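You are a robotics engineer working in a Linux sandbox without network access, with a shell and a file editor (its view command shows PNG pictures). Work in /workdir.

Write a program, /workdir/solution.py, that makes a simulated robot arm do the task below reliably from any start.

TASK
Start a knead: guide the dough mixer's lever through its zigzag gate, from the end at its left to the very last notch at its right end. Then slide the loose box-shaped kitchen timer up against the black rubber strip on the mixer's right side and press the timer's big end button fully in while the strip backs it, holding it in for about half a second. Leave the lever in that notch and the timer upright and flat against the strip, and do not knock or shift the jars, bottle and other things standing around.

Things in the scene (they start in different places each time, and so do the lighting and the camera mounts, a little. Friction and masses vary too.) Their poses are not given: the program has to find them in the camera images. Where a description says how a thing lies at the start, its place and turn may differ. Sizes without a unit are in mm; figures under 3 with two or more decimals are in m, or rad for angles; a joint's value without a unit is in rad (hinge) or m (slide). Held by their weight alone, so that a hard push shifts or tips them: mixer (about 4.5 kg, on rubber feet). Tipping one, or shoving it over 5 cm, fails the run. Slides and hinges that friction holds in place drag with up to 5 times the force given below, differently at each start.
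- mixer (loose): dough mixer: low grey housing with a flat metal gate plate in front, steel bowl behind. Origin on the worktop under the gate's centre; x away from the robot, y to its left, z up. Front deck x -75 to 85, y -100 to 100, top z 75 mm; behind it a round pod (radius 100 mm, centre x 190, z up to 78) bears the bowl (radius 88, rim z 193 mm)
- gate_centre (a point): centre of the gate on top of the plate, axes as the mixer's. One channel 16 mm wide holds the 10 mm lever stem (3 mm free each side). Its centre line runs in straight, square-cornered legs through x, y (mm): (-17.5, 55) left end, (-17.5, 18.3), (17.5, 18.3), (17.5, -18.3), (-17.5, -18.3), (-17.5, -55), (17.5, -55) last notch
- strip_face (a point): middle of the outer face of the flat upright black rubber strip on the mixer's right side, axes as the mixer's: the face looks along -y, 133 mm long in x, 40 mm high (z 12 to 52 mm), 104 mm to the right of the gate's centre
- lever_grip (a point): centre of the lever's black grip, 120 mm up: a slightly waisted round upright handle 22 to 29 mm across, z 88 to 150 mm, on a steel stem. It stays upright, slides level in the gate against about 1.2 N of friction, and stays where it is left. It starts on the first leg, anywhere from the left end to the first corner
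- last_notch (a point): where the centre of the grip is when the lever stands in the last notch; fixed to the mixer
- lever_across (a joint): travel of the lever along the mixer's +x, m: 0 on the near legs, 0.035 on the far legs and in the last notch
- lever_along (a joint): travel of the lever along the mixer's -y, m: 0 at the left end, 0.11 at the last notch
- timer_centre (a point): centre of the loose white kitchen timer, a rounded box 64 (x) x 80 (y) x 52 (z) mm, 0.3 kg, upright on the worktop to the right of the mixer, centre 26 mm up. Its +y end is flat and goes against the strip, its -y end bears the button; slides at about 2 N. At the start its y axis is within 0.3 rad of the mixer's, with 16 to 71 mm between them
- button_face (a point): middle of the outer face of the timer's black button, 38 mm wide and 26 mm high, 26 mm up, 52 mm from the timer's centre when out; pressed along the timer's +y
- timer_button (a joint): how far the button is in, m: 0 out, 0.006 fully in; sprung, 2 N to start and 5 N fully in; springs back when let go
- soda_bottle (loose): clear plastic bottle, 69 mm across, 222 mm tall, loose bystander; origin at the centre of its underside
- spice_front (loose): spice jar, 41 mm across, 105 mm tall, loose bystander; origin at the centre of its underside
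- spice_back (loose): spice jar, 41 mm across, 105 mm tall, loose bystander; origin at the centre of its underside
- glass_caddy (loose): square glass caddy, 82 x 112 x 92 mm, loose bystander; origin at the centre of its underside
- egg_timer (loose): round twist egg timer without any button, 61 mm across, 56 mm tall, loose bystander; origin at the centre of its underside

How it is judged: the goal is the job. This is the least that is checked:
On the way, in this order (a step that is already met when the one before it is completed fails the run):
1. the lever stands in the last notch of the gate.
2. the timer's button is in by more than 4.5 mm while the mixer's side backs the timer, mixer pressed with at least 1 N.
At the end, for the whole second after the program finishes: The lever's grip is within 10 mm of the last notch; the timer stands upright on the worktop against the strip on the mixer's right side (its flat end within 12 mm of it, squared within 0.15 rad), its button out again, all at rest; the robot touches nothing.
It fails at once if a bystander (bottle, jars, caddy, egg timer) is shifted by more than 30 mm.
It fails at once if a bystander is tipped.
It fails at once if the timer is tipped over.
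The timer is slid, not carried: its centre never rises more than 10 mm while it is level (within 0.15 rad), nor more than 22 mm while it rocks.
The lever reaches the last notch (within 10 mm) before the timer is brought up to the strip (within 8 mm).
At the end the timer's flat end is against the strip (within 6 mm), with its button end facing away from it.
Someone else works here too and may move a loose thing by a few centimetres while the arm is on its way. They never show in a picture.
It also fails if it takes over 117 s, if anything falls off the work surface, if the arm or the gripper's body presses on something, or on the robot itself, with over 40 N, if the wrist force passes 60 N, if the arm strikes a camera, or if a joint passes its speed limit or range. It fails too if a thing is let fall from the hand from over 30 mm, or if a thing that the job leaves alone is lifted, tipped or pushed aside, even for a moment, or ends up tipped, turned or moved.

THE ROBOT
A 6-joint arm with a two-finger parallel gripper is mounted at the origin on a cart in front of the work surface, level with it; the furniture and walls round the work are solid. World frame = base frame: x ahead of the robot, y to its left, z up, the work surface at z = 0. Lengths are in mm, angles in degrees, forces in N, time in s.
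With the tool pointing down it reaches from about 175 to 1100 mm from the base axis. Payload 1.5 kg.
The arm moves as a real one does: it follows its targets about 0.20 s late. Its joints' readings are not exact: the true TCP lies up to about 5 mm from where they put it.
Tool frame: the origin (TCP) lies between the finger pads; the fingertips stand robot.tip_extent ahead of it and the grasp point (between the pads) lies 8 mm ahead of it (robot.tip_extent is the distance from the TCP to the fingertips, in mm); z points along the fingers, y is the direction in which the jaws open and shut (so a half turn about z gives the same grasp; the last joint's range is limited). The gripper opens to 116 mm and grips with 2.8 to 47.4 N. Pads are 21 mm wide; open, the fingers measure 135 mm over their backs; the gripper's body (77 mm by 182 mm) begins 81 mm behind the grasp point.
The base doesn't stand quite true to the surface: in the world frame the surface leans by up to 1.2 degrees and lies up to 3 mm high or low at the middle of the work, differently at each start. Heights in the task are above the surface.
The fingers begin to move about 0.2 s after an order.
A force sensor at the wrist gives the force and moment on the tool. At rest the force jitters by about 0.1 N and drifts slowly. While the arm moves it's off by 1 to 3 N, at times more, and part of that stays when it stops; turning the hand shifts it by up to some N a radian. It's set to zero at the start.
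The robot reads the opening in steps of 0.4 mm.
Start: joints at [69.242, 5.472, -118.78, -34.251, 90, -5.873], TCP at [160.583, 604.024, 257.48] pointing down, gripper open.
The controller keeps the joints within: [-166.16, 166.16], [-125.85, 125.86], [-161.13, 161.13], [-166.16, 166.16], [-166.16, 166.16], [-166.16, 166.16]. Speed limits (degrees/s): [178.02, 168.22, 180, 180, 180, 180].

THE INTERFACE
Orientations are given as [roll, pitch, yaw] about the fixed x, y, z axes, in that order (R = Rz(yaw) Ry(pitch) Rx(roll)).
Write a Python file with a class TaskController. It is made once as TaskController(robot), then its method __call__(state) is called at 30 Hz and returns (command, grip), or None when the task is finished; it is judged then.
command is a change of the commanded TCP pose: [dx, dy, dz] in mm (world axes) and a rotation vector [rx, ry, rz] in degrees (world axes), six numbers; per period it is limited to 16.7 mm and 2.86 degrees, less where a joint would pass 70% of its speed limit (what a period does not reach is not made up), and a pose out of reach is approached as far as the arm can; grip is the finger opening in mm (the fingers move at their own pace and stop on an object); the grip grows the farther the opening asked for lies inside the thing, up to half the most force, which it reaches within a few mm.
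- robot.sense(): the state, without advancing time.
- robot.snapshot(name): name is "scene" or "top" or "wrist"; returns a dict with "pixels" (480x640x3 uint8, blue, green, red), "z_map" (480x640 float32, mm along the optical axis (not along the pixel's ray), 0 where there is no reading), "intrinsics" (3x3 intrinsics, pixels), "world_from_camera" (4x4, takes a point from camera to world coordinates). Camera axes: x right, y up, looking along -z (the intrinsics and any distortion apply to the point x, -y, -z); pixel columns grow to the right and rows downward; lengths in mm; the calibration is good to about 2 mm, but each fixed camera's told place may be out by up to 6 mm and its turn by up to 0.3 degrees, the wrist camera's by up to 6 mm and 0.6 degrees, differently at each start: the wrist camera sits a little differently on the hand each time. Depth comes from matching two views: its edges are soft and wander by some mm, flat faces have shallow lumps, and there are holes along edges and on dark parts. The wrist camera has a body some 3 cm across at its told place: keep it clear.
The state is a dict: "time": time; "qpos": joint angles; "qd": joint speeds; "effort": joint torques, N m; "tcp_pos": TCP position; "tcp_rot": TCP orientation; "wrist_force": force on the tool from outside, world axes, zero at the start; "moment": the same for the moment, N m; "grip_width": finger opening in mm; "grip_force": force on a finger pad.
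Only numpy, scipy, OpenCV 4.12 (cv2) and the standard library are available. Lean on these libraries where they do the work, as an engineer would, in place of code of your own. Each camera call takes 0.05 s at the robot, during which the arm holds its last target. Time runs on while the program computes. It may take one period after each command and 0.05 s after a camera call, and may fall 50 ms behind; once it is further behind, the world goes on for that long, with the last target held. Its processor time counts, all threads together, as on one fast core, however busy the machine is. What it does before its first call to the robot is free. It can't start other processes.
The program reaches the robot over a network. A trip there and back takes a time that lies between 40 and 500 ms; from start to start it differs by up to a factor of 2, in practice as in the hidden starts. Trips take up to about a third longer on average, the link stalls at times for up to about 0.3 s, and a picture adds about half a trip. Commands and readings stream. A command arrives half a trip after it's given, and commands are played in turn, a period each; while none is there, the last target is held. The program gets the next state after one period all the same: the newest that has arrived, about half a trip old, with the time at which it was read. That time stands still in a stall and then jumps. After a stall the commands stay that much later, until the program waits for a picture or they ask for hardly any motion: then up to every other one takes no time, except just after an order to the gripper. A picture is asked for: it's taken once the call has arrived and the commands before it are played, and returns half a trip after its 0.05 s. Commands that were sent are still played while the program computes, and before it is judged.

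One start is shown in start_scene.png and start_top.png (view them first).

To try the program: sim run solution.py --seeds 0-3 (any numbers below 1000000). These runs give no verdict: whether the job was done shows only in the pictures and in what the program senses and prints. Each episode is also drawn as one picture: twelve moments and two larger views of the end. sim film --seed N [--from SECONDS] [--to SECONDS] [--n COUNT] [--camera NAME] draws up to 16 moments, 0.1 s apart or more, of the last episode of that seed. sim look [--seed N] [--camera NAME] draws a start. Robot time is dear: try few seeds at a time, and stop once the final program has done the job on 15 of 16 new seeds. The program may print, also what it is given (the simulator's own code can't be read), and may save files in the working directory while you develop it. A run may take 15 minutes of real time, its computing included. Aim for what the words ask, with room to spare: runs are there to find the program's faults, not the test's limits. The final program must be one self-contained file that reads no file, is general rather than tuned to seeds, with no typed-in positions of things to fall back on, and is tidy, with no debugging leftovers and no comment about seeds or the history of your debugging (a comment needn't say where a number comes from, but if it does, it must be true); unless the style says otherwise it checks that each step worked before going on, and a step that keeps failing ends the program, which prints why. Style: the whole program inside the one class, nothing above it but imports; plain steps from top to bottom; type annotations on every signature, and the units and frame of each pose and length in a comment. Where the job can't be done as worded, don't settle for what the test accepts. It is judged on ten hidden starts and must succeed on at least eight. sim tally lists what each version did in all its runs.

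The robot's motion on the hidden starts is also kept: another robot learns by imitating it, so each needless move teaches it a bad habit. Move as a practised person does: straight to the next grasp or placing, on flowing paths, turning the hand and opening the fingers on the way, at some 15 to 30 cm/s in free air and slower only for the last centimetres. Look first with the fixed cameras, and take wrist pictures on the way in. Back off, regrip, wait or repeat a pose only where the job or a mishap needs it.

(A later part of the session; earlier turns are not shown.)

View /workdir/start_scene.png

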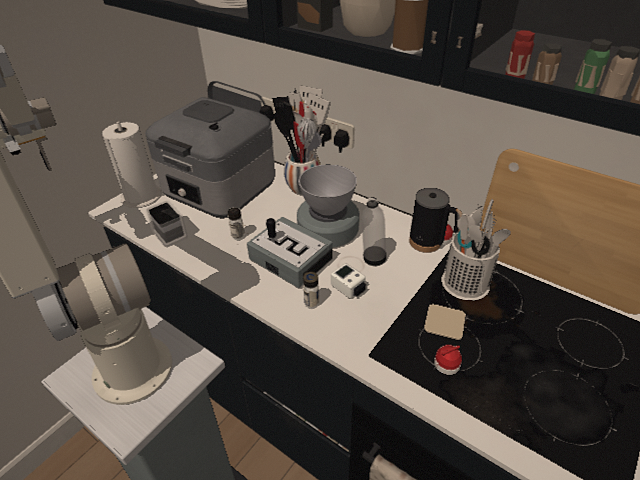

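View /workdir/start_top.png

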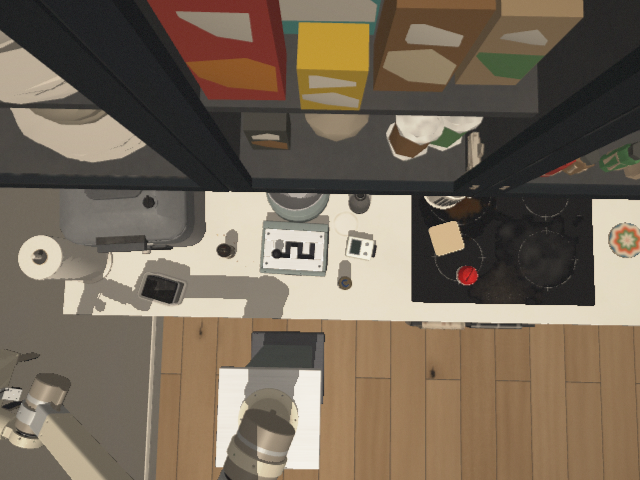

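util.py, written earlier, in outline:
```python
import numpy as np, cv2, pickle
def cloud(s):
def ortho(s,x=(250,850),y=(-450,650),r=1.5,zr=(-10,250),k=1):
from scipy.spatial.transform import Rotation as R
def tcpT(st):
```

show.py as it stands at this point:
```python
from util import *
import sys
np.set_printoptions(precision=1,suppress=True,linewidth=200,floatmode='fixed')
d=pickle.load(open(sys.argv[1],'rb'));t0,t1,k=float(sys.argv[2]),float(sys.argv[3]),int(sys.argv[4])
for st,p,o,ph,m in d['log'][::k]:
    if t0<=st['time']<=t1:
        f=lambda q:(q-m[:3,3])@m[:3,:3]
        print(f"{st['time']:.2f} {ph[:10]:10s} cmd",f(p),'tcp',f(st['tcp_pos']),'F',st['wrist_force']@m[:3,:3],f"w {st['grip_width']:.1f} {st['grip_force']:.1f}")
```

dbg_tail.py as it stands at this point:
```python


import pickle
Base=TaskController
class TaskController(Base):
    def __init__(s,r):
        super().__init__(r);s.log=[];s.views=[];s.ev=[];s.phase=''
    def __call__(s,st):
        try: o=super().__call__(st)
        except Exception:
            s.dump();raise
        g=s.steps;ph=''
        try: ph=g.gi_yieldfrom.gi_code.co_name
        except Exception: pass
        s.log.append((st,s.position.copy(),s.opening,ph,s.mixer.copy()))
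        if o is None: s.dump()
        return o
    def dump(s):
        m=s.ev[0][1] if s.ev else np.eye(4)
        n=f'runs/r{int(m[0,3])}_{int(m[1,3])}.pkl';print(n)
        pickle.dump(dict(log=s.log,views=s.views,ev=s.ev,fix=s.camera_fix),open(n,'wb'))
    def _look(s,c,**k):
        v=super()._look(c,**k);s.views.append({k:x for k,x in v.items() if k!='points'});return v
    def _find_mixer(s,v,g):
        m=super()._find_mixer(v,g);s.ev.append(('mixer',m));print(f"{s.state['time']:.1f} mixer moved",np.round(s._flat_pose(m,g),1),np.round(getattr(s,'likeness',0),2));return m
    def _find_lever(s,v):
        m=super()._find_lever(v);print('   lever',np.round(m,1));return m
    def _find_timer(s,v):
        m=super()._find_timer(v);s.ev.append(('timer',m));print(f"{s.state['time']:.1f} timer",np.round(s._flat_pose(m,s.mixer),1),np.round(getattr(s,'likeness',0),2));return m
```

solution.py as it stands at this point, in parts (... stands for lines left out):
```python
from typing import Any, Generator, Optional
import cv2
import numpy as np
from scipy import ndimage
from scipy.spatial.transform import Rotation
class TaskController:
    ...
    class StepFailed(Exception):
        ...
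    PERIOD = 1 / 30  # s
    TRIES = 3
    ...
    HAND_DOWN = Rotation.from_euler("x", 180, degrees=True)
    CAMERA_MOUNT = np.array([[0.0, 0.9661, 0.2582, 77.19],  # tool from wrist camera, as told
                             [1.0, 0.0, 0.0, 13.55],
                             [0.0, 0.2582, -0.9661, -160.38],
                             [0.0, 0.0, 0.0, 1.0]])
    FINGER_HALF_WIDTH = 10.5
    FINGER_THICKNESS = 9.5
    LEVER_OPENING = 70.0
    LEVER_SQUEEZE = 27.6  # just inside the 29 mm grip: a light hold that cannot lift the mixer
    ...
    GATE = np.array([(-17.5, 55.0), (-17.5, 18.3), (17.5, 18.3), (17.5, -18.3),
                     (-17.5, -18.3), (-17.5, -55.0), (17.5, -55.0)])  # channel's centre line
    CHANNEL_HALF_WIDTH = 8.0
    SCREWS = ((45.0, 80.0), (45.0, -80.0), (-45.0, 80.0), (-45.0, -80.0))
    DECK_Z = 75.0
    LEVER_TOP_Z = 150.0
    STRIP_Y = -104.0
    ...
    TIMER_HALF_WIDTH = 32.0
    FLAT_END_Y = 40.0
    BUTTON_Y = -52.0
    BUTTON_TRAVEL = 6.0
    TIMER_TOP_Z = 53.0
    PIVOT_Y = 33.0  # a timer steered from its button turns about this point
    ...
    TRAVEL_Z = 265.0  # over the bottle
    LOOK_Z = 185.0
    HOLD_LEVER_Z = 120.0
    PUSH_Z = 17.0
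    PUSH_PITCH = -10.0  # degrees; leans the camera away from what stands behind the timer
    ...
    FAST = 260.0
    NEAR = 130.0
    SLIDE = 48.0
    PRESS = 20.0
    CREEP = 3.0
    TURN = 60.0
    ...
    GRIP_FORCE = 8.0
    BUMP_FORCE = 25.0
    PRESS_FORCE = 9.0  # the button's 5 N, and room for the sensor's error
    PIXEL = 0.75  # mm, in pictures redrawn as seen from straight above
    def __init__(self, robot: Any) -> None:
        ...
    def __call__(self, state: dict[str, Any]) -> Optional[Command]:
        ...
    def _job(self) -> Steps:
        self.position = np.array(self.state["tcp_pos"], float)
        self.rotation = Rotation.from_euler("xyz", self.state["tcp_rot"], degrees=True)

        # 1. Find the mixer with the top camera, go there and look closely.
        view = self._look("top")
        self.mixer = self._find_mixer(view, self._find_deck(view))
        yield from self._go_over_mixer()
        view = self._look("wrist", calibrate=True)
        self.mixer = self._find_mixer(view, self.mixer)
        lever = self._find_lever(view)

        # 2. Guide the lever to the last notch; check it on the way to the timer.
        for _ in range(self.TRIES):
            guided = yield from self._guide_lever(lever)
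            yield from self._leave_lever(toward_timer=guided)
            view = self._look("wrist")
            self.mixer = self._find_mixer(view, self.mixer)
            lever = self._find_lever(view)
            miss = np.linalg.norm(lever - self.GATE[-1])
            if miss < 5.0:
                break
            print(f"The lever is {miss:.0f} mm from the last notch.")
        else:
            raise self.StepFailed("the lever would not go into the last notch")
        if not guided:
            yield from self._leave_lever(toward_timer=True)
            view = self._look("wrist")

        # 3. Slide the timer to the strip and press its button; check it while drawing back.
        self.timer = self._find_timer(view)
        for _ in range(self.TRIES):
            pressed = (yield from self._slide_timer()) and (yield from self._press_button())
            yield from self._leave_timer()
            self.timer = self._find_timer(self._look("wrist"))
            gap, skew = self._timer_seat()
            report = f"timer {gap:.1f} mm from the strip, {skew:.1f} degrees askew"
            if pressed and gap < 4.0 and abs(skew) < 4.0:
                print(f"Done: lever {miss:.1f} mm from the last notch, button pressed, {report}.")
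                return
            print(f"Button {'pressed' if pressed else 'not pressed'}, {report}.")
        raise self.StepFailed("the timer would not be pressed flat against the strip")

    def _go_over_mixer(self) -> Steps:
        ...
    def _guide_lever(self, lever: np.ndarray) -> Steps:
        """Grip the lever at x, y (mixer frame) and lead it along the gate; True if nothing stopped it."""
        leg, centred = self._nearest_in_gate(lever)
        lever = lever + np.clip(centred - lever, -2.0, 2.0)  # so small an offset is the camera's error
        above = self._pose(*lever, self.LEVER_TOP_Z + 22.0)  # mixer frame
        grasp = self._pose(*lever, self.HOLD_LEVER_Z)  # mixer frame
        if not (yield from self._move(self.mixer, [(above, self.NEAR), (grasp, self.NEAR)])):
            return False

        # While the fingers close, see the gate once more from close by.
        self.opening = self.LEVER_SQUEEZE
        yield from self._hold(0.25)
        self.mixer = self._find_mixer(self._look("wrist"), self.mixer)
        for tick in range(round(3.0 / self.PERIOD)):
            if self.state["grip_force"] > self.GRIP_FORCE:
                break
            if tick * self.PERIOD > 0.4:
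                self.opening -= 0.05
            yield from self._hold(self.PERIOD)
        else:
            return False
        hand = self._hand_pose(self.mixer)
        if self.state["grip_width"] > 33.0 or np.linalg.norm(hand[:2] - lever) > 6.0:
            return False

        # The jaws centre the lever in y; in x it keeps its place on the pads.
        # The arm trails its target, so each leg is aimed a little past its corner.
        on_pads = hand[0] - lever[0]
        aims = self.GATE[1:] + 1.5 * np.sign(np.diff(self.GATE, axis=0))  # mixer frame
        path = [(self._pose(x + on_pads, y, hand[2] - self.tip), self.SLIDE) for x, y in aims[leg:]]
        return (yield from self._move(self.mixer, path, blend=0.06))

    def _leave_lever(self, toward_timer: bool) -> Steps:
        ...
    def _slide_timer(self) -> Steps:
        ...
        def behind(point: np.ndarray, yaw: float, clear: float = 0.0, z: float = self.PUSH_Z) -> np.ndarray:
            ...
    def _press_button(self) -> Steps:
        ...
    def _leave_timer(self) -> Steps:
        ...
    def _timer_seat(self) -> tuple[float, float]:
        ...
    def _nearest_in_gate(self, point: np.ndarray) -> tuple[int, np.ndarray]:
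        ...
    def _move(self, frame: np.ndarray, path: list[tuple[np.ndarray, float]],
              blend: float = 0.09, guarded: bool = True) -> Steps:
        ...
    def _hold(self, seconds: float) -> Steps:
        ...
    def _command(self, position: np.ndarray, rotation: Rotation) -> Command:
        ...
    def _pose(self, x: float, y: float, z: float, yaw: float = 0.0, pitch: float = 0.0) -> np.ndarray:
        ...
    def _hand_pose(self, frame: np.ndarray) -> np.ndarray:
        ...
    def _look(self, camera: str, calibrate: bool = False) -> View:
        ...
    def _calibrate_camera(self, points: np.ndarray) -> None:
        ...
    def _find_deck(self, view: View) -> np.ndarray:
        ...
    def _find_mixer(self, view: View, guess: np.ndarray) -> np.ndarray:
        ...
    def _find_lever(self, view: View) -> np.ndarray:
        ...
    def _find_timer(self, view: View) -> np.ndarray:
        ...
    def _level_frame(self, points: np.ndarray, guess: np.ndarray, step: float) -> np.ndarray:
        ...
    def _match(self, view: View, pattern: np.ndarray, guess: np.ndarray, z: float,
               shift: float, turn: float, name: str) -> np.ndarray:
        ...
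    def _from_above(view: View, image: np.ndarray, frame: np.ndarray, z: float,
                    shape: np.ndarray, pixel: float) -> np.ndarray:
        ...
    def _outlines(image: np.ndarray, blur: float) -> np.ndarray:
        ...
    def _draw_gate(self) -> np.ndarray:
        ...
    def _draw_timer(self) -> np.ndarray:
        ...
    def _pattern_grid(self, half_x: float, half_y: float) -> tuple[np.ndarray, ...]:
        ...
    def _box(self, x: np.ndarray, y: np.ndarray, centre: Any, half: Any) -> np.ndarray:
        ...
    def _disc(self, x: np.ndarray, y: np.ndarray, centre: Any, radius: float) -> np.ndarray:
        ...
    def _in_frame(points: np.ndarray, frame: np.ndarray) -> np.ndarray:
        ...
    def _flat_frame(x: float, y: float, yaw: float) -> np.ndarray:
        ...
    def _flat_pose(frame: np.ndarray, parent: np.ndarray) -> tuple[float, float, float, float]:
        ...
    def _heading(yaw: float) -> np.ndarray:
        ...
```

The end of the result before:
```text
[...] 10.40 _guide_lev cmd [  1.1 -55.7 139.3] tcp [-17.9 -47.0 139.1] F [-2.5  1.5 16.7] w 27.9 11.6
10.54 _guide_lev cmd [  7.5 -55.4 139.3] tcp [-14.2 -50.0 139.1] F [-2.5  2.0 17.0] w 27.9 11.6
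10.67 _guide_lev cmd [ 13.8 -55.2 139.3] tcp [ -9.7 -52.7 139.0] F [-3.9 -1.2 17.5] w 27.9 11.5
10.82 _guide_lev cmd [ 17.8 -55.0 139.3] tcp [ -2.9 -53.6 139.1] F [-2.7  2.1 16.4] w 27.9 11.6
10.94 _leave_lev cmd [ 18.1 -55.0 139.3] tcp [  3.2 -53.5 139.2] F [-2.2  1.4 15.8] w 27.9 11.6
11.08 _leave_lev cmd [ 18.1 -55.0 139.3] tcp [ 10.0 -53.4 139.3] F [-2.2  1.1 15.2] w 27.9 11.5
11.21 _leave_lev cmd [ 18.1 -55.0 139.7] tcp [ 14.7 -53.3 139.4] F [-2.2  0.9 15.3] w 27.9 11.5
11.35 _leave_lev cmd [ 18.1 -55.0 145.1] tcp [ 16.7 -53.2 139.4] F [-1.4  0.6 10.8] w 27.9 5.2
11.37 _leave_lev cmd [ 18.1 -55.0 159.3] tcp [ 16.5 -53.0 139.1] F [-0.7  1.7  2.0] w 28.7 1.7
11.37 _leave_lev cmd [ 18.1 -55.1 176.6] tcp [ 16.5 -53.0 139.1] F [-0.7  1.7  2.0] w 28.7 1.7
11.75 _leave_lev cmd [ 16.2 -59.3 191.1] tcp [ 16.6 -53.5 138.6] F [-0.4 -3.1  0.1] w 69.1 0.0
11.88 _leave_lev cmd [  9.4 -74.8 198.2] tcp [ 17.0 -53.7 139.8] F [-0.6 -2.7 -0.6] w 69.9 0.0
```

```bash
cd /workdir; cat > jt.py <<'E'
from util import *
import sys
from scipy.optimize import least_squares
import glob
np.set_printoptions(precision=2,suppress=True,linewidth=200,floatmode='fixed')
S=[l[0] for f in glob.glob('runs/*') for l in pickle.load(open(f,'rb'))['log'][::12]]
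Q=np.radians([s['qpos'] for s in S]);T=np.array([tcpT(s) for s in S])
# product of exponentials fit
def fk(p,Q):
    Rr=np.tile(np.eye(3),(len(Q),1,1));t=np.zeros((len(Q),3))
    for j in range(6):
        w=p[6*j:6*j+3];w=w/np.linalg.norm(w);c=p[6*j+3:6*j+6];Rj=R.from_rotvec((Q[:,j]-Q0[j])[:,None]*w).as_matrix()
        t=t+np.einsum('nij,nj->ni',Rr,c-Rj@c);Rr=Rr@Rj
    return Rr@T0[:3,:3],t+Rr@T0[:3,3]
Q0=Q[0];T0=T[0]
def res(p):
    Rr,t=fk(p,Q);return np.r_[(t-T[:,:3,3]).ravel(),300*R.from_matrix(Rr@T[:,:3,:3].transpose(0,2,1)).as_rotvec().ravel(),1e-4*(p-p0)]
a=Q0[0];e=np.array([np.sin(a),-np.cos(a),0]);r=np.array([np.cos(a),np.sin(a),0]);best=None
for s5 in (1,-1):
 for s4 in (1,-1):
  p0=np.r_[0,0,1,0,0,0,e,0,0,280,e,0,0,800,s4*e,*(r*450+[0,0,480]),s5*r,*(r*600+[0,0,480]),0,0,-1,T0[:3,3]]
  o=least_squares(res,p0,max_nfev=60)
  if best is None or o.cost<best.cost:best=o
p=best.x;print(best.cost);print(p.reshape(6,6))
for f in sys.argv[1:]:
  L=pickle.load(open(f,'rb'))['log'];out=[]
  for st,c,o,ph,m in L:
    if 6.5<st['time']<12:
        q=np.radians(st['qpos']);Rc=m[:3,:3]@np.diag([1,-1,-1])
        def rr(q):
            Rr,t=fk(p,q[None]);return np.r_[t[0]-c,300*R.from_matrix(Rr[0]@Rc.T).as_rotvec()]
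        out.append((st['time'],np.degrees(least_squares(rr,q).x),st['qpos']))
  t=np.array([o[0] for o in out]);qc=np.array([o[1] for o in out]);qa=np.array([o[2] for o in out]);tc=t[0]+np.arange(len(t))/30
  ims=[]
  for j in range(6):
    mid=qa[:,j].mean();sc=200/np.ptp(qa[:,j]);im=np.zeros((260,900,3),np.uint8)
    for tt,y,col in ((tc+.52,qc[:,j],(0,255,0)),(t,qa[:,j],(0,0,255))):
        cv2.polylines(im,[np.int32(np.c_[(tt-6.5)*160,130-(y-(qa[:,j].max()+qa[:,j].min())/2)*sc])],False,col)
    cv2.putText(im,f'J{j+1} range {np.ptp(qa[:,j]):.2f}',(5,15),0,.5,(255,255,255));ims.append(im)
  ALL=globals().get('ALL',[])+[np.vstack(ims)]
cv2.imwrite('pics/j.png',np.hstack(ALL))
E
python3 jt.py runs/r507_-116.pkl runs/r451_-132.pkl
```

View /workdir/pics/j.png

```text
3.997849791476451e-05
[[  0.00  -0.00   1.07   0.00   0.00  -0.00]
 [ -0.02   0.01  -0.00   0.04  -0.02 287.03]
 [  1.36  -0.52   0.00  16.07  42.38 757.66]
 [ -0.01   0.00  -0.00 160.58 423.68 479.27]
 [  0.46   1.22  -0.00 152.88 583.71 479.04]
 [ -0.00  -0.00  -1.21 160.42 603.60 256.69]]
```

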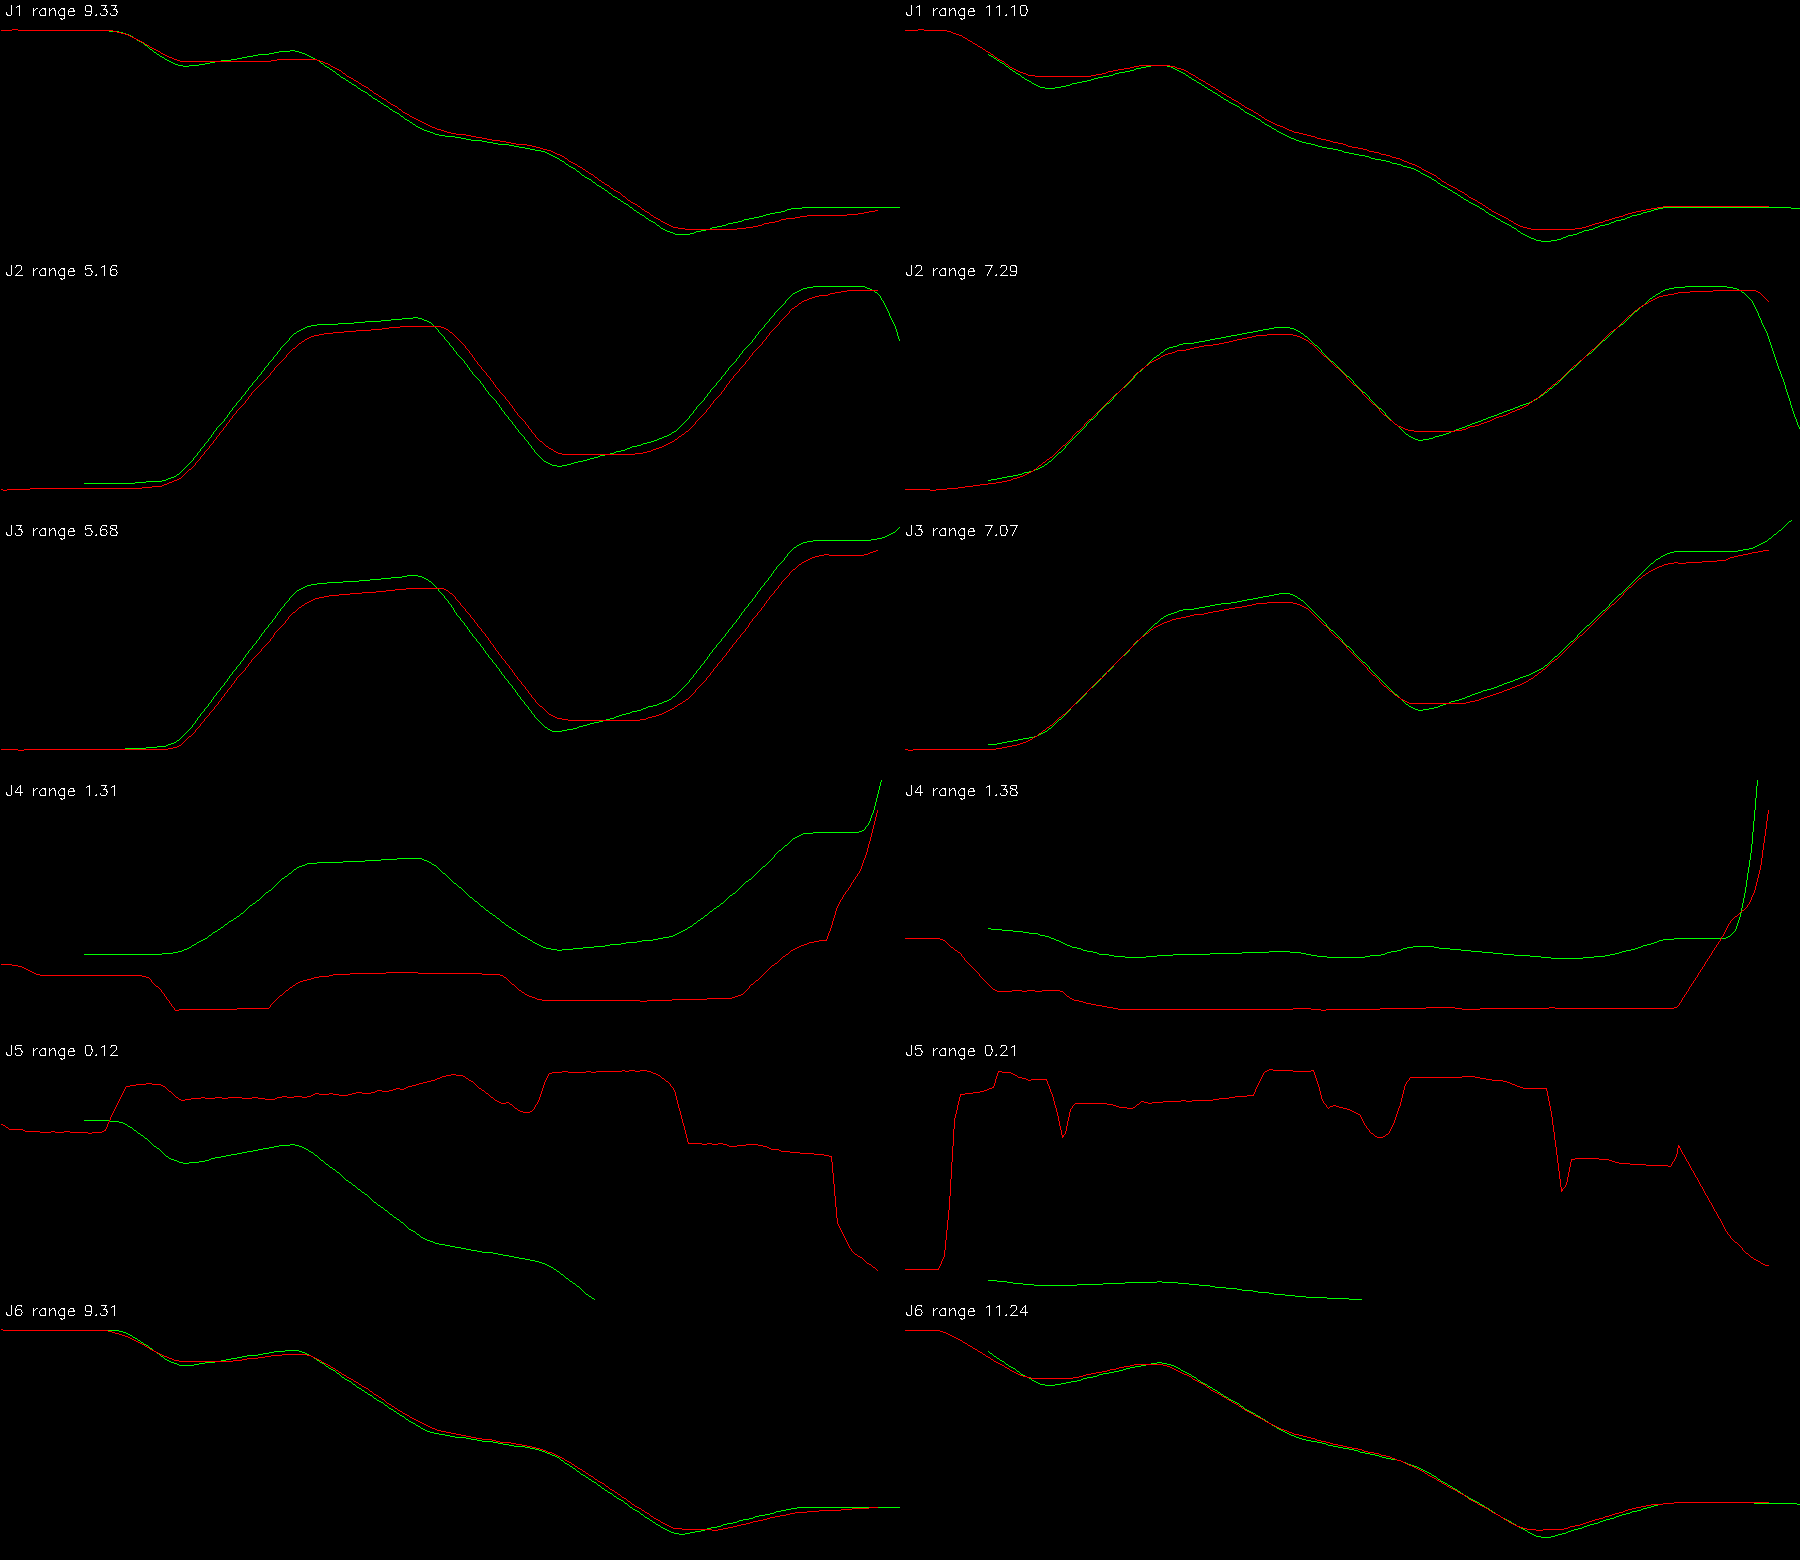

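```bash
cd /workdir; python3 - <<'E'
s=open('solution.py').read()
def rep(a,b):
    global s
    assert s.count(a)==1,a
    s=s.replace(a,b)
rep("""        path = [(self._pose(x + on_pads, y, hand[2] - self.tip), self.SLIDE) for x, y in aims[leg:]]
""","""        z = self._in_frame(self.state["tcp_pos"], self.mixer)[2] - self.tip  # as gripped, so as not to lean on it
        path = [(self._pose(x + on_pads, y, z), self.SLIDE) for x, y in [lever, *aims[leg:]]]
""")
rep("miss < 5.0","miss < 6.0")
open('solution.py','w').write(s)
s=open('dbg_tail.py').read()
s=s.replace("    def dump(s):\n","    def dump(s):\n        s.views.append(s.robot.snapshot('top'))\n")
s=s.replace("import pickle\n","import pickle\nnp.set_printoptions(suppress=True)\n")
open('dbg_tail.py','w').write(s)
E
cat > ba.py <<'E'
from util import *
import sys
ims=[]
for f in sys.argv[1:]:
    d=pickle.load(open(f,'rb'));a,b=[cv2.cvtColor(d['views'][i]['pixels'][165:315,120:500],cv2.COLOR_BGR2GRAY) for i in (0,-1)]
    im=cv2.resize(np.dstack([b,b,a]),None,fx=2,fy=2,interpolation=cv2.INTER_CUBIC);cv2.putText(im,f,(5,290),0,.6,(0,255,255),2);ims.append(im)
if len(ims)%2: ims.append(ims[0]*0)
cv2.imwrite('pics/ba.png',np.vstack([np.hstack(ims[i:i+2]) for i in range(0,len(ims),2)]))
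E
rm runs/*; cat solution.py dbg_tail.py > dbg.py; sim run dbg.py --seeds 10-15 | grep -v drawn; python3 summ.py runs/*; python3 ba.py runs/*
```

View /workdir/pics/ba.png

```text
seed 10: ran (19.82 s, 0.05 s of it while the program computed)
  peaks (forces smoothed over 0.04 s; joint_speed as a share of its limit): {'wrist_N': 15.72, 'joint_speed': 0.21}
  printed:
    0.0 mixer moved [-5.8 -7.6 -1.2 -5.7] 0.69
    4.1 mixer moved [ 1.2 -2.3  0.2 -0.3] 0.64
       lever [-16.3  35.9]
    5.7 mixer moved [ 0.4 -0.6 -0.1 -0.1] 0.58
    12.5 mixer moved [ 0.6  0.5  1.4 -0. ] 0.4
       lever [ 16.2 -55.8]
    12.5 timer [  16.9 -177.4    0.4   -2.2] 0.77
    17.8 timer [  16.8 -146.6    0.2   -0. ] 0.87
    Done: lever 1.5 mm from the last notch, button pressed, timer 2.6 mm from the strip, -0.0 degrees askew.
    runs/r517_-157.pkl
seed 11: ran (22.3 s)
  peaks (forces smoothed over 0.04 s; joint_speed as a share of its limit): {'wrist_N': 15.88, 'joint_speed': 0.19}
  printed:
    0.0 mixer moved [-6.1 -9.6 -1.9 -7.4] 0.57
    3.9 mixer moved [ 8.1 -0.2 12.4 -0.6] 0.6
       lever [-16.2  48.8]
    5.9 mixer moved [-0.   0.6 -0.2 -0. ] 0.55
    12.9 mixer moved [ 0.8 -1.1 -0.7  0.1] 0.48
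       lever [ 13.8 -54.6]
    12.9 timer [  28.1 -211.    -0.1   15.2] 0.85
    19.8 timer [  17.5 -144.7   -1.    -2. ] 0.83
    Done: lever 3.7 mm from the last notch, button pressed, timer 0.7 mm from the strip, -2.0 degrees askew.
    runs/r548_-82.pkl
seed 12: ran (19.24 s)
  peaks (forces smoothed over 0.04 s; joint_speed as a share of its limit): {'wrist_N': 16.65, 'joint_speed': 0.2}
  printed:
    0.0 mixer moved [ 3.6  7.  -1.3 -5.5] 0.61
    3.5 mixer moved [-0.2 -3.1  6.6 -0.3] 0.69
       lever [-16.   42.9]
    5.1 mixer moved [ 0.4 -0.6 -0.3 -0. ] 0.64
    11.8 mixer moved [ 1.3  0.2  1.4 -0.1] 0.53
       lever [ 17.4 -56.7]
    11.8 timer [  18.6 -177.7   -0.1   13.9] 0.78
    17.2 timer [   7.8 -146.3    0.2   -2.9] 0.84
    Done: lever 1.7 mm from the last notch, button pressed, timer 2.4 mm from the strip, -2.9 degrees askew.
    runs/r490_-21.pkl
seed 13: ran (21.34 s)
  peaks (forces smoothed over 0.04 s; joint_speed as a share of its limit): {'wrist_N': 13.8, 'joint_speed': 0.21}
  printed:
    0.0 mixer moved [-4.6 24.5 -1.7 -3.8] 0.67
    4.1 mixer moved [-2.3 -2.9  9.  -0.9] 0.73
       lever [-16.8  50.9]
    5.7 mixer moved [-0.2  0.3 -0.7 -0.1] 0.66
    12.7 mixer moved [ 1.6 -1.9  0.3  0.1] 0.51
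       lever [ 12.6 -54.7]
    12.7 timer [  28.6 -179.4    0.1   14.4] 0.77
    18.9 timer [  18.8 -145.8   -1.6   -0.2] 0.8
    Done: lever 4.9 mm from the last notch, button pressed, timer 1.8 mm from the strip, -0.2 degrees askew.
    runs/r505_-124.pkl
seed 14: ran (20.55 s)
  peaks (forces smoothed over 0.04 s; joint_speed as a share of its limit): {'wrist_N': 16.99, 'joint_speed': 0.2}
  printed:
    0.0 mixer moved [-5.9 -2.3 -2.2  5. ] 0.65
    4.2 mixer moved [ 2.7 -6.6  0.2 -0.7] 0.71
       lever [-16.9  32.3]
    6.0 mixer moved [ 0.3 -0.5  0.1  0. ] 0.59
    12.7 mixer moved [1.2 1.2 1.2 0.1] 0.46
       lever [ 14.9 -56. ]
    12.7 timer [  22.8 -174.4    0.4   -1.2] 0.77
    18.0 timer [  23.9 -147.2    0.6   -0.1] 0.76
    Done: lever 2.8 mm from the last notch, button pressed, timer 3.2 mm from the strip, -0.1 degrees askew.
    runs/r547_-156.pkl
seed 15: ran (20.12 s)
  peaks (forces smoothed over 0.04 s; joint_speed as a share of its limit): {'wrist_N': 10.82, 'joint_speed': 0.19}
  printed:
    0.0 mixer moved [-3.3 -8.7 -1.1 -7.2] 0.68
    4.2 mixer moved [ 2.  -2.9 -1.5 -0.7] 0.79
       lever [-16.8  34.1]
    5.9 mixer moved [ 0.6 -0.1 -0.1  0. ] 0.74
    12.5 mixer moved [-0.1 -0.5  1.3 -0.1] 0.61
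       lever [ 15.8 -57.8]
    12.5 timer [  17.3 -175.    -0.    -1.6] 0.87
    17.9 timer [  18.7 -144.3   -0.1   -1.4] 0.81
    Done: lever 3.2 mm from the last notch, button pressed, timer 0.3 mm from the strip, -1.4 degrees askew.
    runs/r576_-119.pkl
6 run
runs/r490_-21.pkl T 17.2 grip 11.5 minclear -0.2 drag 3.6 Fmin [-5.7 -2.7 -1.9] Fmax [ 5.6  2.4 16.5] end [ 17.9 -55.2]
    press peak 15.4 held 0.91 ymax -201.2 Fx 3.6 Fz range [-4.7  3.1] min tcp z 35.8
    timer at start [  18.0 -176.9    0.3   13.6] at look [  18.6 -177.7   -0.1   13.9]
runs/r505_-124.pkl T 18.9 grip 11.5 minclear 0.2 drag 5.9 Fmin [-4.5  1.6 -0.2] Fmax [11.1  5.4 12.8] end [ 13.7 -55.4]
    press peak 12.1 held 1.07 ymax -198.7 Fx -0.3 Fz range [-3.7  1.1] min tcp z 34.8
    timer at start [  28.1 -180.7    1.7   13.9] at look [  28.6 -179.4    0.1   14.4]
runs/r517_-157.pkl T 17.8 grip 11.6 minclear 1.4 drag 6.3 Fmin [-4.8  0.9  0.6] Fmax [ 4.6  6.0 15.4] end [ 16.2 -55.8]
    press peak 15.0 held 0.92 ymax -201.3 Fx 0.3 Fz range [-4.5  3.9] min tcp z 35.7
    timer at start [  16.8 -176.1    1.7   -3.0] at look [  16.9 -177.4    0.4   -2.2]
runs/r547_-156.pkl T 18.0 grip 11.6 minclear 1.6 drag 6.8 Fmin [-5.1 -2.2  1.2] Fmax [ 4.9  6.0 14.4] end [ 15.3 -55.7]
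    press peak 16.1 held 0.92 ymax -201.8 Fx 2.1 Fz range [-7.5  2.2] min tcp z 34.9
    timer at start [  23.1 -172.6    2.7   -1.1] at look [  22.8 -174.4    0.4   -1.2]
runs/r548_-82.pkl T 19.8 grip 11.6 minclear -0.5 drag 5.5 Fmin [-8.0 -4.0 -5.5] Fmax [12.5  6.6 15.9] end [ 13.1 -55.4]
    press peak 13.1 held 1.23 ymax -198.9 Fx 0.4 Fz range [-4.3  1.1] min tcp z 34.4
    timer at start [  28.4 -212.3    2.0   15.6] at look [  28.1 -211.0   -0.1   15.2]
runs/r576_-119.pkl T 17.9 grip 11.5 minclear -0.4 drag 4.0 Fmin [-3.0  0.8  1.0] Fmax [6.5 7.2 9.6] end [ 15.6 -58.4]
    press peak 9.8 held 1.59 ymax -200.1 Fx 0.5 Fz range [-1.4  6.1] min tcp z 36.0
    timer at start [  17.4 -173.8    1.1   -1.9] at look [  17.3 -175.0   -0.0   -1.6]
```

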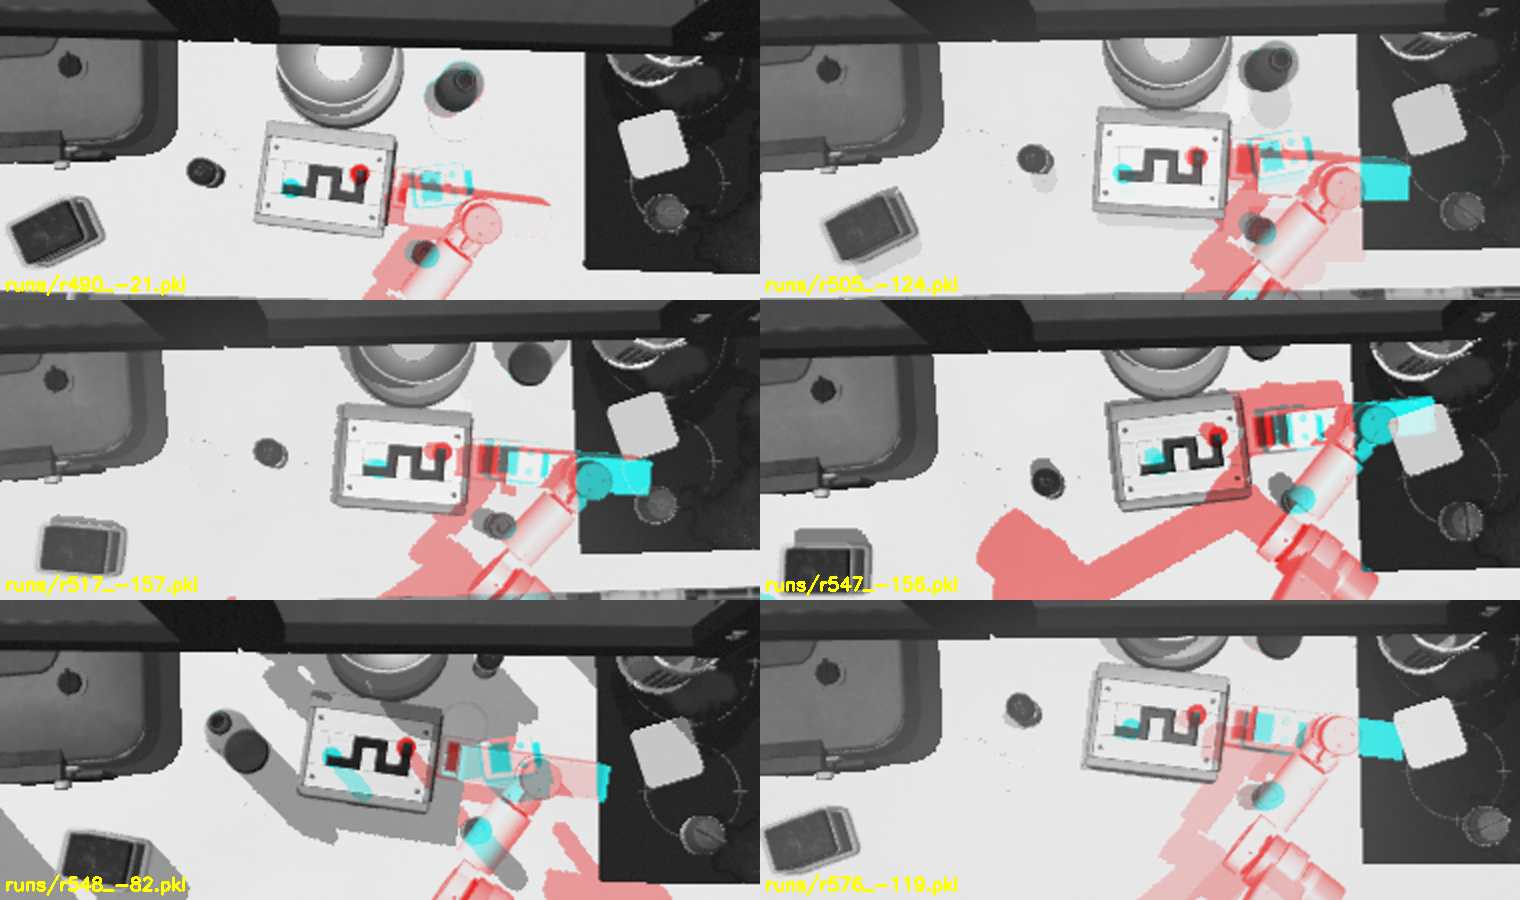

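```bash
cd /workdir; python3 show.py runs/r505_-124.pkl 8 12.6 3; python3 show.py runs/r490_-21.pkl 12.5 17.5 3; sim film --seed 12 --from 13 --to 18 --n 12 --camera scene; python3 -c "
from util import *
d=pickle.load(open('runs/r490_-21.pkl','rb'))
cv2.imwrite('pics/z.png',np.hstack([cv2.resize(d['views'][i]['pixels'][180:240,320:380],None,fx=10,fy=10,interpolation=cv2.INTER_CUBIC) for i in (0,-1)]))"
```

View /workdir/pics/z.png

```text
8.00 _guide_lev cmd [ 18.5  15.7 141.1] tcp [-13.0  21.3 140.6] F [-2.0  6.6 12.0] w 27.9 11.5
8.17 _guide_lev cmd [ 18.7  11.3 141.1] tcp [ -5.6  19.3 140.6] F [-1.7  6.9 12.2] w 27.9 11.5
8.23 _guide_lev cmd [ 18.5   6.5 141.1] tcp [ -2.5  18.5 140.6] F [-2.1  6.9 11.9] w 27.9 11.5
8.38 _guide_lev cmd [ 18.3   1.7 141.1] tcp [  4.1  17.9 140.6] F [-2.2  7.0 11.9] w 27.9 11.5
8.43 _guide_lev cmd [ 18.1  -3.1 141.1] tcp [  6.9  18.0 140.6] F [-1.7  6.9 12.2] w 27.9 11.5
8.56 _guide_lev cmd [ 17.9  -7.9 141.1] tcp [ 12.4  17.7 140.6] F [-1.6  7.2 11.5] w 27.9 11.5
8.65 _guide_lev cmd [ 17.7 -12.7 141.1] tcp [ 15.2  17.0 140.6] F [-1.5  6.7 11.8] w 27.9 11.5
8.76 _guide_lev cmd [ 17.2 -17.2 141.1] tcp [ 16.7  15.6 140.6] F [-1.8  6.9 11.9] w 27.9 11.6
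8.87 _guide_lev cmd [ 14.7 -19.4 141.1] tcp [ 16.9  11.5 140.5] F [-1.9  6.9 11.5] w 27.9 11.6
8.97 _guide_lev cmd [ 10.2 -19.5 141.1] tcp [ 16.8   6.9 140.5] F [-1.5  6.9 10.5] w 27.9 11.6
9.07 _guide_lev cmd [  5.4 -19.3 141.1] tcp [ 16.7   1.7 140.5] F [0.3 7.1 9.7] w 27.9 11.6
9.14 _guide_lev cmd [  0.6 -19.1 141.1] tcp [ 16.6  -1.4 140.5] F [0.6 6.6 9.2] w 27.9 11.6
9.28 _guide_lev cmd [ -4.2 -18.9 141.1] tcp [ 16.4  -7.7 140.5] F [1.8 6.9 7.5] w 27.9 11.6
9.38 _guide_lev cmd [ -9.0 -18.7 141.1] tcp [ 15.9 -11.8 140.5] F [4.4 6.8 5.9] w 27.9 11.6
9.47 _guide_lev cmd [-13.8 -18.5 141.1] tcp [ 15.4 -14.7 140.5] F [6.6 7.0 4.5] w 27.9 11.5
9.55 _guide_lev cmd [-17.6 -19.3 141.1] tcp [ 14.2 -15.9 140.7] F [7.3 6.6 0.8] w 27.9 11.5
9.68 _guide_lev cmd [-18.8 -22.7 141.1] tcp [  8.8 -16.1 140.6] F [7.0 6.4 3.9] w 27.9 11.5
9.76 _guide_lev cmd [-18.7 -27.5 141.1] tcp [  4.7 -16.1 140.6] F [6.9 5.6 4.4] w 27.9 11.5
9.86 _guide_lev cmd [-18.5 -32.3 141.1] tcp [ -0.3 -16.0 140.6] F [7.1 4.3 4.4] w 27.9 11.5
9.97 _guide_lev cmd [-18.3 -37.0 141.1] tcp [ -6.3 -16.1 140.7] F [7.3 4.4 3.3] w 27.9 11.5
10.07 _guide_lev cmd [-18.1 -41.8 141.1] tcp [-11.1 -16.2 140.6] F [6.6 5.7 2.9] w 27.9 11.5
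10.17 _guide_lev cmd [-17.9 -46.6 141.1] tcp [-15.3 -17.1 140.6] F [6.8 7.2 3.7] w 27.9 11.5
10.27 _guide_lev cmd [-17.7 -51.4 141.1] tcp [-17.2 -19.9 140.6] F [6.5 7.3 3.3] w 27.9 11.5
10.38 _guide_lev cmd [-16.6 -55.2 141.1] tcp [-18.1 -24.3 140.6] F [6.5 6.9 2.7] w 27.9 11.5
10.46 _guide_lev cmd [-13.0 -56.3 141.1] tcp [-18.9 -27.8 140.6] F [6.6 6.9 2.6] w 27.9 11.5
10.57 _guide_lev cmd [ -8.2 -56.1 141.1] tcp [-20.0 -32.8 140.6] F [10.8  7.0  0.9] w 27.9 11.5
10.67 _guide_lev cmd [ -3.4 -55.9 141.1] tcp [-20.2 -36.7 140.6] F [12.9  7.6  0.1] w 27.9 11.6
10.75 _guide_lev cmd [  1.4 -55.7 141.1] tcp [-20.0 -40.6 140.5] F [11.8  7.5  0.4] w 27.9 11.6
10.86 _guide_lev cmd [  6.2 -55.5 141.1] tcp [-19.8 -45.7 140.5] F [10.0  7.1  1.7] w 27.9 11.5
10.95 _guide_lev cmd [ 11.0 -55.3 141.1] tcp [-19.0 -49.2 140.3] F [6.3 6.9 3.8] w 27.9 11.5
11.07 _guide_lev cmd [ 15.6 -55.1 141.1] tcp [-16.3 -51.5 139.9] F [-2.2  7.0  9.3] w 27.9 11.6
11.17 _guide_lev cmd [ 18.5 -55.0 141.1] tcp [-12.4 -53.2 139.9] F [-1.8  6.6  8.2] w 27.9 11.6
11.27 _guide_lev cmd [ 19.0 -55.0 141.1] tcp [ -8.1 -54.9 140.0] F [-1.6  6.4  8.6] w 27.9 11.6
11.38 _leave_lev cmd [ 19.0 -55.0 141.1] tcp [ -3.3 -55.7 139.9] F [-1.6  6.2  8.2] w 27.9 11.5
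11.45 _leave_lev cmd [ 19.0 -55.0 141.1] tcp [  0.3 -55.7 139.9] F [-1.8  6.8  8.4] w 27.9 11.5
11.54 _leave_lev cmd [ 19.0 -55.0 141.4] tcp [  4.6 -55.6 139.9] F [-1.8  6.2  8.0] w 27.9 11.5
11.62 _leave_lev cmd [ 19.0 -55.0 144.5] tcp [  8.5 -55.5 140.0] F [-1.9  6.1  7.8] w 27.9 11.5
11.72 _leave_lev cmd [ 19.0 -55.0 153.1] tcp [ 12.0 -55.4 140.0] F [-1.6  6.1  8.0] w 27.9 11.5
11.82 _leave_lev cmd [ 19.0 -55.0 165.3] tcp [ 14.1 -55.4 140.0] F [-1.6  5.8  7.8] w 27.9 11.5
11.96 _leave_lev cmd [ 18.9 -55.1 178.2] tcp [ 14.2 -55.6 139.4] F [ 2.3  2.1 -0.1] w 35.9 0.0
12.07 _leave_lev cmd [ 17.7 -57.9 189.4] tcp [ 15.7 -55.5 140.2] F [ 2.3  2.2 -0.4] w 50.4 0.0
12.18 _leave_lev cmd [ 13.5 -67.2 196.3] tcp [ 17.0 -55.2 141.2] F [ 2.8  2.4 -0.0] w 63.8 0.0
12.27 _leave_lev cmd [  6.7 -82.0 199.4] tcp [ 16.8 -54.6 143.6] F [ 2.4  2.0 -0.8] w 69.1 0.0
12.38 _leave_lev cmd [ -0.6 -98.2 201.4] tcp [ 17.4 -54.4 154.4] F [ 2.2  2.1 -0.6] w 69.9 0.0
12.47 _leave_lev cmd [  -6.5 -111.4  203.0] tcp [ 18.5 -54.7 167.4] F [2.9 2.7 0.4] w 69.9 0.0
12.53 _leave_lev cmd [  -9.4 -117.8  203.8] tcp [ 19.0 -54.9 176.5] F [2.7 2.1 0.1] w 69.9 0.0
12.60 _leave_lev cmd [ -10.0 -119.0  204.0] tcp [ 19.0 -55.2 184.5] F [ 2.6  3.3 -0.1] w 69.9 0.0
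12.50 _slide_tim cmd [  -2.5 -144.5  184.6] tcp [ -10.4 -118.5  203.3] F [0.4 1.7 0.2] w 69.9 0.0
12.60 _slide_tim cmd [   2.9 -160.7  173.0] tcp [ -10.7 -119.0  203.1] F [0.2 1.7 0.3] w 66.5 0.0
12.70 _slide_tim cmd [   8.4 -177.1  161.4] tcp [ -10.5 -120.9  202.9] F [ 0.0  2.5 -0.1] w 54.6 0.0
12.80 _slide_tim cmd [  13.9 -193.4  149.7] tcp [  -6.7 -128.1  199.9] F [-0.0  2.1  1.3] w 42.0 0.0
12.88 _slide_tim cmd [  19.3 -209.8  138.0] tcp [  -3.8 -136.7  193.6] F [0.5 2.3 1.2] w 32.1 0.0
13.02 _slide_tim cmd [  24.8 -226.1  126.4] tcp [   2.6 -157.5  177.6] F [0.9 1.8 0.3] w 13.4 0.0
13.12 _slide_tim cmd [  29.8 -241.0  114.6] tcp [   5.9 -172.5  164.5] F [ 0.3  1.7 -0.2] w 2.3 0.0
13.22 _slide_tim cmd [  32.9 -250.6  102.4] tcp [   7.7 -184.9  152.4] F [0.1 1.4 0.1] w 0.4 0.0
13.29 _slide_tim cmd [  33.9 -253.5   89.6] tcp [  10.4 -194.9  144.1] F [-0.1  1.8 -0.3] w 0.4 0.0
13.42 _slide_tim cmd [  34.0 -253.7   76.7] tcp [  17.1 -214.3  130.4] F [ 0.2  1.7 -0.3] w 0.4 0.0
13.52 _slide_tim cmd [  34.0 -253.7   63.7] tcp [  22.2 -229.5  118.8] F [ 0.4  0.5 -0.1] w 0.4 0.0
13.61 _slide_tim cmd [  34.0 -253.6   51.0] tcp [  25.7 -240.7  107.9] F [ 1.0  1.2 -0.3] w 0.4 0.0
13.69 _slide_tim cmd [  33.7 -252.5   41.0] tcp [  27.6 -246.8   97.6] F [-0.2  0.4  0.6] w 0.4 0.0
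13.81 _slide_tim cmd [  32.9 -249.4   36.5] tcp [  28.7 -250.0   82.8] F [0.3 1.2 0.4] w 0.4 0.0
13.90 _slide_tim cmd [  31.8 -245.1   35.7] tcp [  28.9 -250.5   71.1] F [0.0 1.3 0.6] w 0.4 0.0
14.02 _slide_tim cmd [  30.3 -240.6   35.7] tcp [  28.9 -250.5   56.4] F [0.8 1.5 0.0] w 0.4 0.0
14.11 _slide_tim cmd [  27.9 -236.8   35.7] tcp [  28.5 -250.3   46.2] F [0.6 1.7 0.2] w 0.4 0.0
14.21 _slide_tim cmd [  24.5 -233.6   35.7] tcp [  28.6 -250.4   39.3] F [ 0.8  1.2 -0.4] w 0.4 0.0
14.30 _slide_tim cmd [  20.9 -230.4   35.7] tcp [  29.7 -249.1   37.4] F [-0.0  1.2 -0.2] w 0.4 0.0
14.41 _slide_tim cmd [  17.4 -227.1   35.7] tcp [  33.0 -246.1   38.9] F [0.7 1.1 0.2] w 0.4 0.0
14.52 _slide_tim cmd [  14.0 -223.8   35.7] tcp [  32.0 -241.3   38.4] F [0.5 1.5 0.4] w 0.4 0.0
14.62 _slide_tim cmd [  10.7 -220.3   35.7] tcp [  28.3 -236.8   37.1] F [ 2.7 -1.9  3.7] w 0.4 1.9
14.70 _slide_tim cmd [   7.6 -216.7   35.7] tcp [  24.7 -233.6   36.2] F [ 1.9 -2.4  3.4] w 0.4 2.3
14.82 _slide_tim cmd [   5.2 -212.7   35.7] tcp [  20.4 -229.7   36.1] F [ 2.0 -2.7  3.4] w 0.4 2.1
14.91 _slide_tim cmd [   4.2 -208.6   35.7] tcp [  17.2 -226.6   36.1] F [ 1.6 -2.4  3.0] w 0.4 2.0
15.01 _slide_tim cmd [   4.1 -205.1   35.7] tcp [  13.8 -223.1   36.0] F [ 1.9 -2.5  2.4] w 0.4 1.9
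15.11 _slide_tim cmd [   4.1 -202.7   35.7] tcp [  10.5 -219.5   35.9] F [ 1.6 -2.2  2.7] w 0.4 1.9
15.22 _slide_tim cmd [   4.1 -200.7   35.7] tcp [   7.5 -215.3   35.9] F [ 1.8 -2.4  2.9] w 0.4 2.0
15.31 _slide_tim cmd [   4.1 -199.0   35.7] tcp [   5.7 -211.3   35.8] F [ 1.5 -2.6  2.7] w 0.4 2.1
15.42 _slide_tim cmd [   4.1 -198.2   35.7] tcp [   4.4 -206.7   35.8] F [ 0.9 -1.7  1.5] w 0.4 1.7
15.47 _slide_tim cmd [   4.1 -198.0   35.7] tcp [   4.1 -204.9   35.8] F [ 2.3 -1.6  0.3] w 0.4 1.8
15.61 _press_but cmd [   4.1 -198.0   35.7] tcp [   4.1 -201.8   36.1] F [ 3.2 -5.7 -2.0] w 0.4 3.7
15.71 _press_but cmd [   4.1 -198.0   35.7] tcp [   4.7 -201.4   36.9] F [  4.2 -10.4  -2.8] w 0.4 5.9
15.80 _press_but cmd [   4.1 -198.0   35.7] tcp [   5.0 -201.3   37.2] F [  4.4 -12.9  -3.6] w 0.4 7.2
15.92 _leave_tim cmd [   4.1 -198.0   35.7] tcp [   5.2 -201.2   37.4] F [  4.0 -14.1  -3.8] w 0.4 7.8
16.00 _leave_tim cmd [   4.1 -199.1   35.7] tcp [   5.2 -201.2   37.4] F [  4.0 -14.2  -3.8] w 0.4 7.8
16.12 _leave_tim cmd [   4.1 -202.6   35.7] tcp [   5.2 -201.2   37.5] F [  3.9 -14.2  -3.9] w 0.4 7.8
16.18 _leave_tim cmd [   4.1 -207.3   35.7] tcp [   5.2 -201.2   37.5] F [  3.9 -14.1  -3.9] w 0.4 7.8
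16.32 _leave_tim cmd [   4.1 -212.1   35.8] tcp [   5.2 -201.2   37.5] F [  3.8 -14.1  -3.9] w 0.4 7.8
16.42 _leave_tim cmd [   4.1 -216.1   38.6] tcp [   5.2 -201.2   37.5] F [  4.0 -14.2  -4.1] w 0.4 7.8
16.52 _leave_tim cmd [   4.1 -217.8   50.3] tcp [   5.0 -201.5   37.4] F [ 3.1 -6.6 -3.1] w 0.4 4.1
16.62 _leave_tim cmd [   4.1 -218.0   67.9] tcp [   4.3 -203.3   37.3] F [ 2.7 -2.5 -2.4] w 0.4 2.1
16.72 _leave_tim cmd [   4.1 -218.0   86.1] tcp [   2.0 -206.0   36.0] F [ 2.3 -1.6 -1.9] w 0.4 1.7
16.80 _leave_tim cmd [   4.1 -218.0  104.3] tcp [   0.7 -209.1   37.2] F [ 0.9 -0.4 -2.5] w 0.4 1.0
16.92 _leave_tim cmd [   4.1 -218.0  122.5] tcp [   1.5 -212.9   49.2] F [ 0.5  1.4 -0.0] w 0.4 0.0
17.00 _leave_tim cmd [   4.1 -218.0  139.4] tcp [   3.2 -214.8   63.4] F [ 0.5  1.3 -0.5] w 0.4 0.0
17.07 _leave_tim cmd [   4.1 -218.0  149.0] tcp [   4.4 -215.7   77.5] F [0.3 1.1 0.3] w 0.4 0.0
17.18 _leave_tim cmd [   4.1 -218.0  150.7] tcp [   5.0 -216.1   96.0] F [0.7 1.5 0.1] w 0.4 0.0
picture: /workdir/pics/part_0_12.png
```

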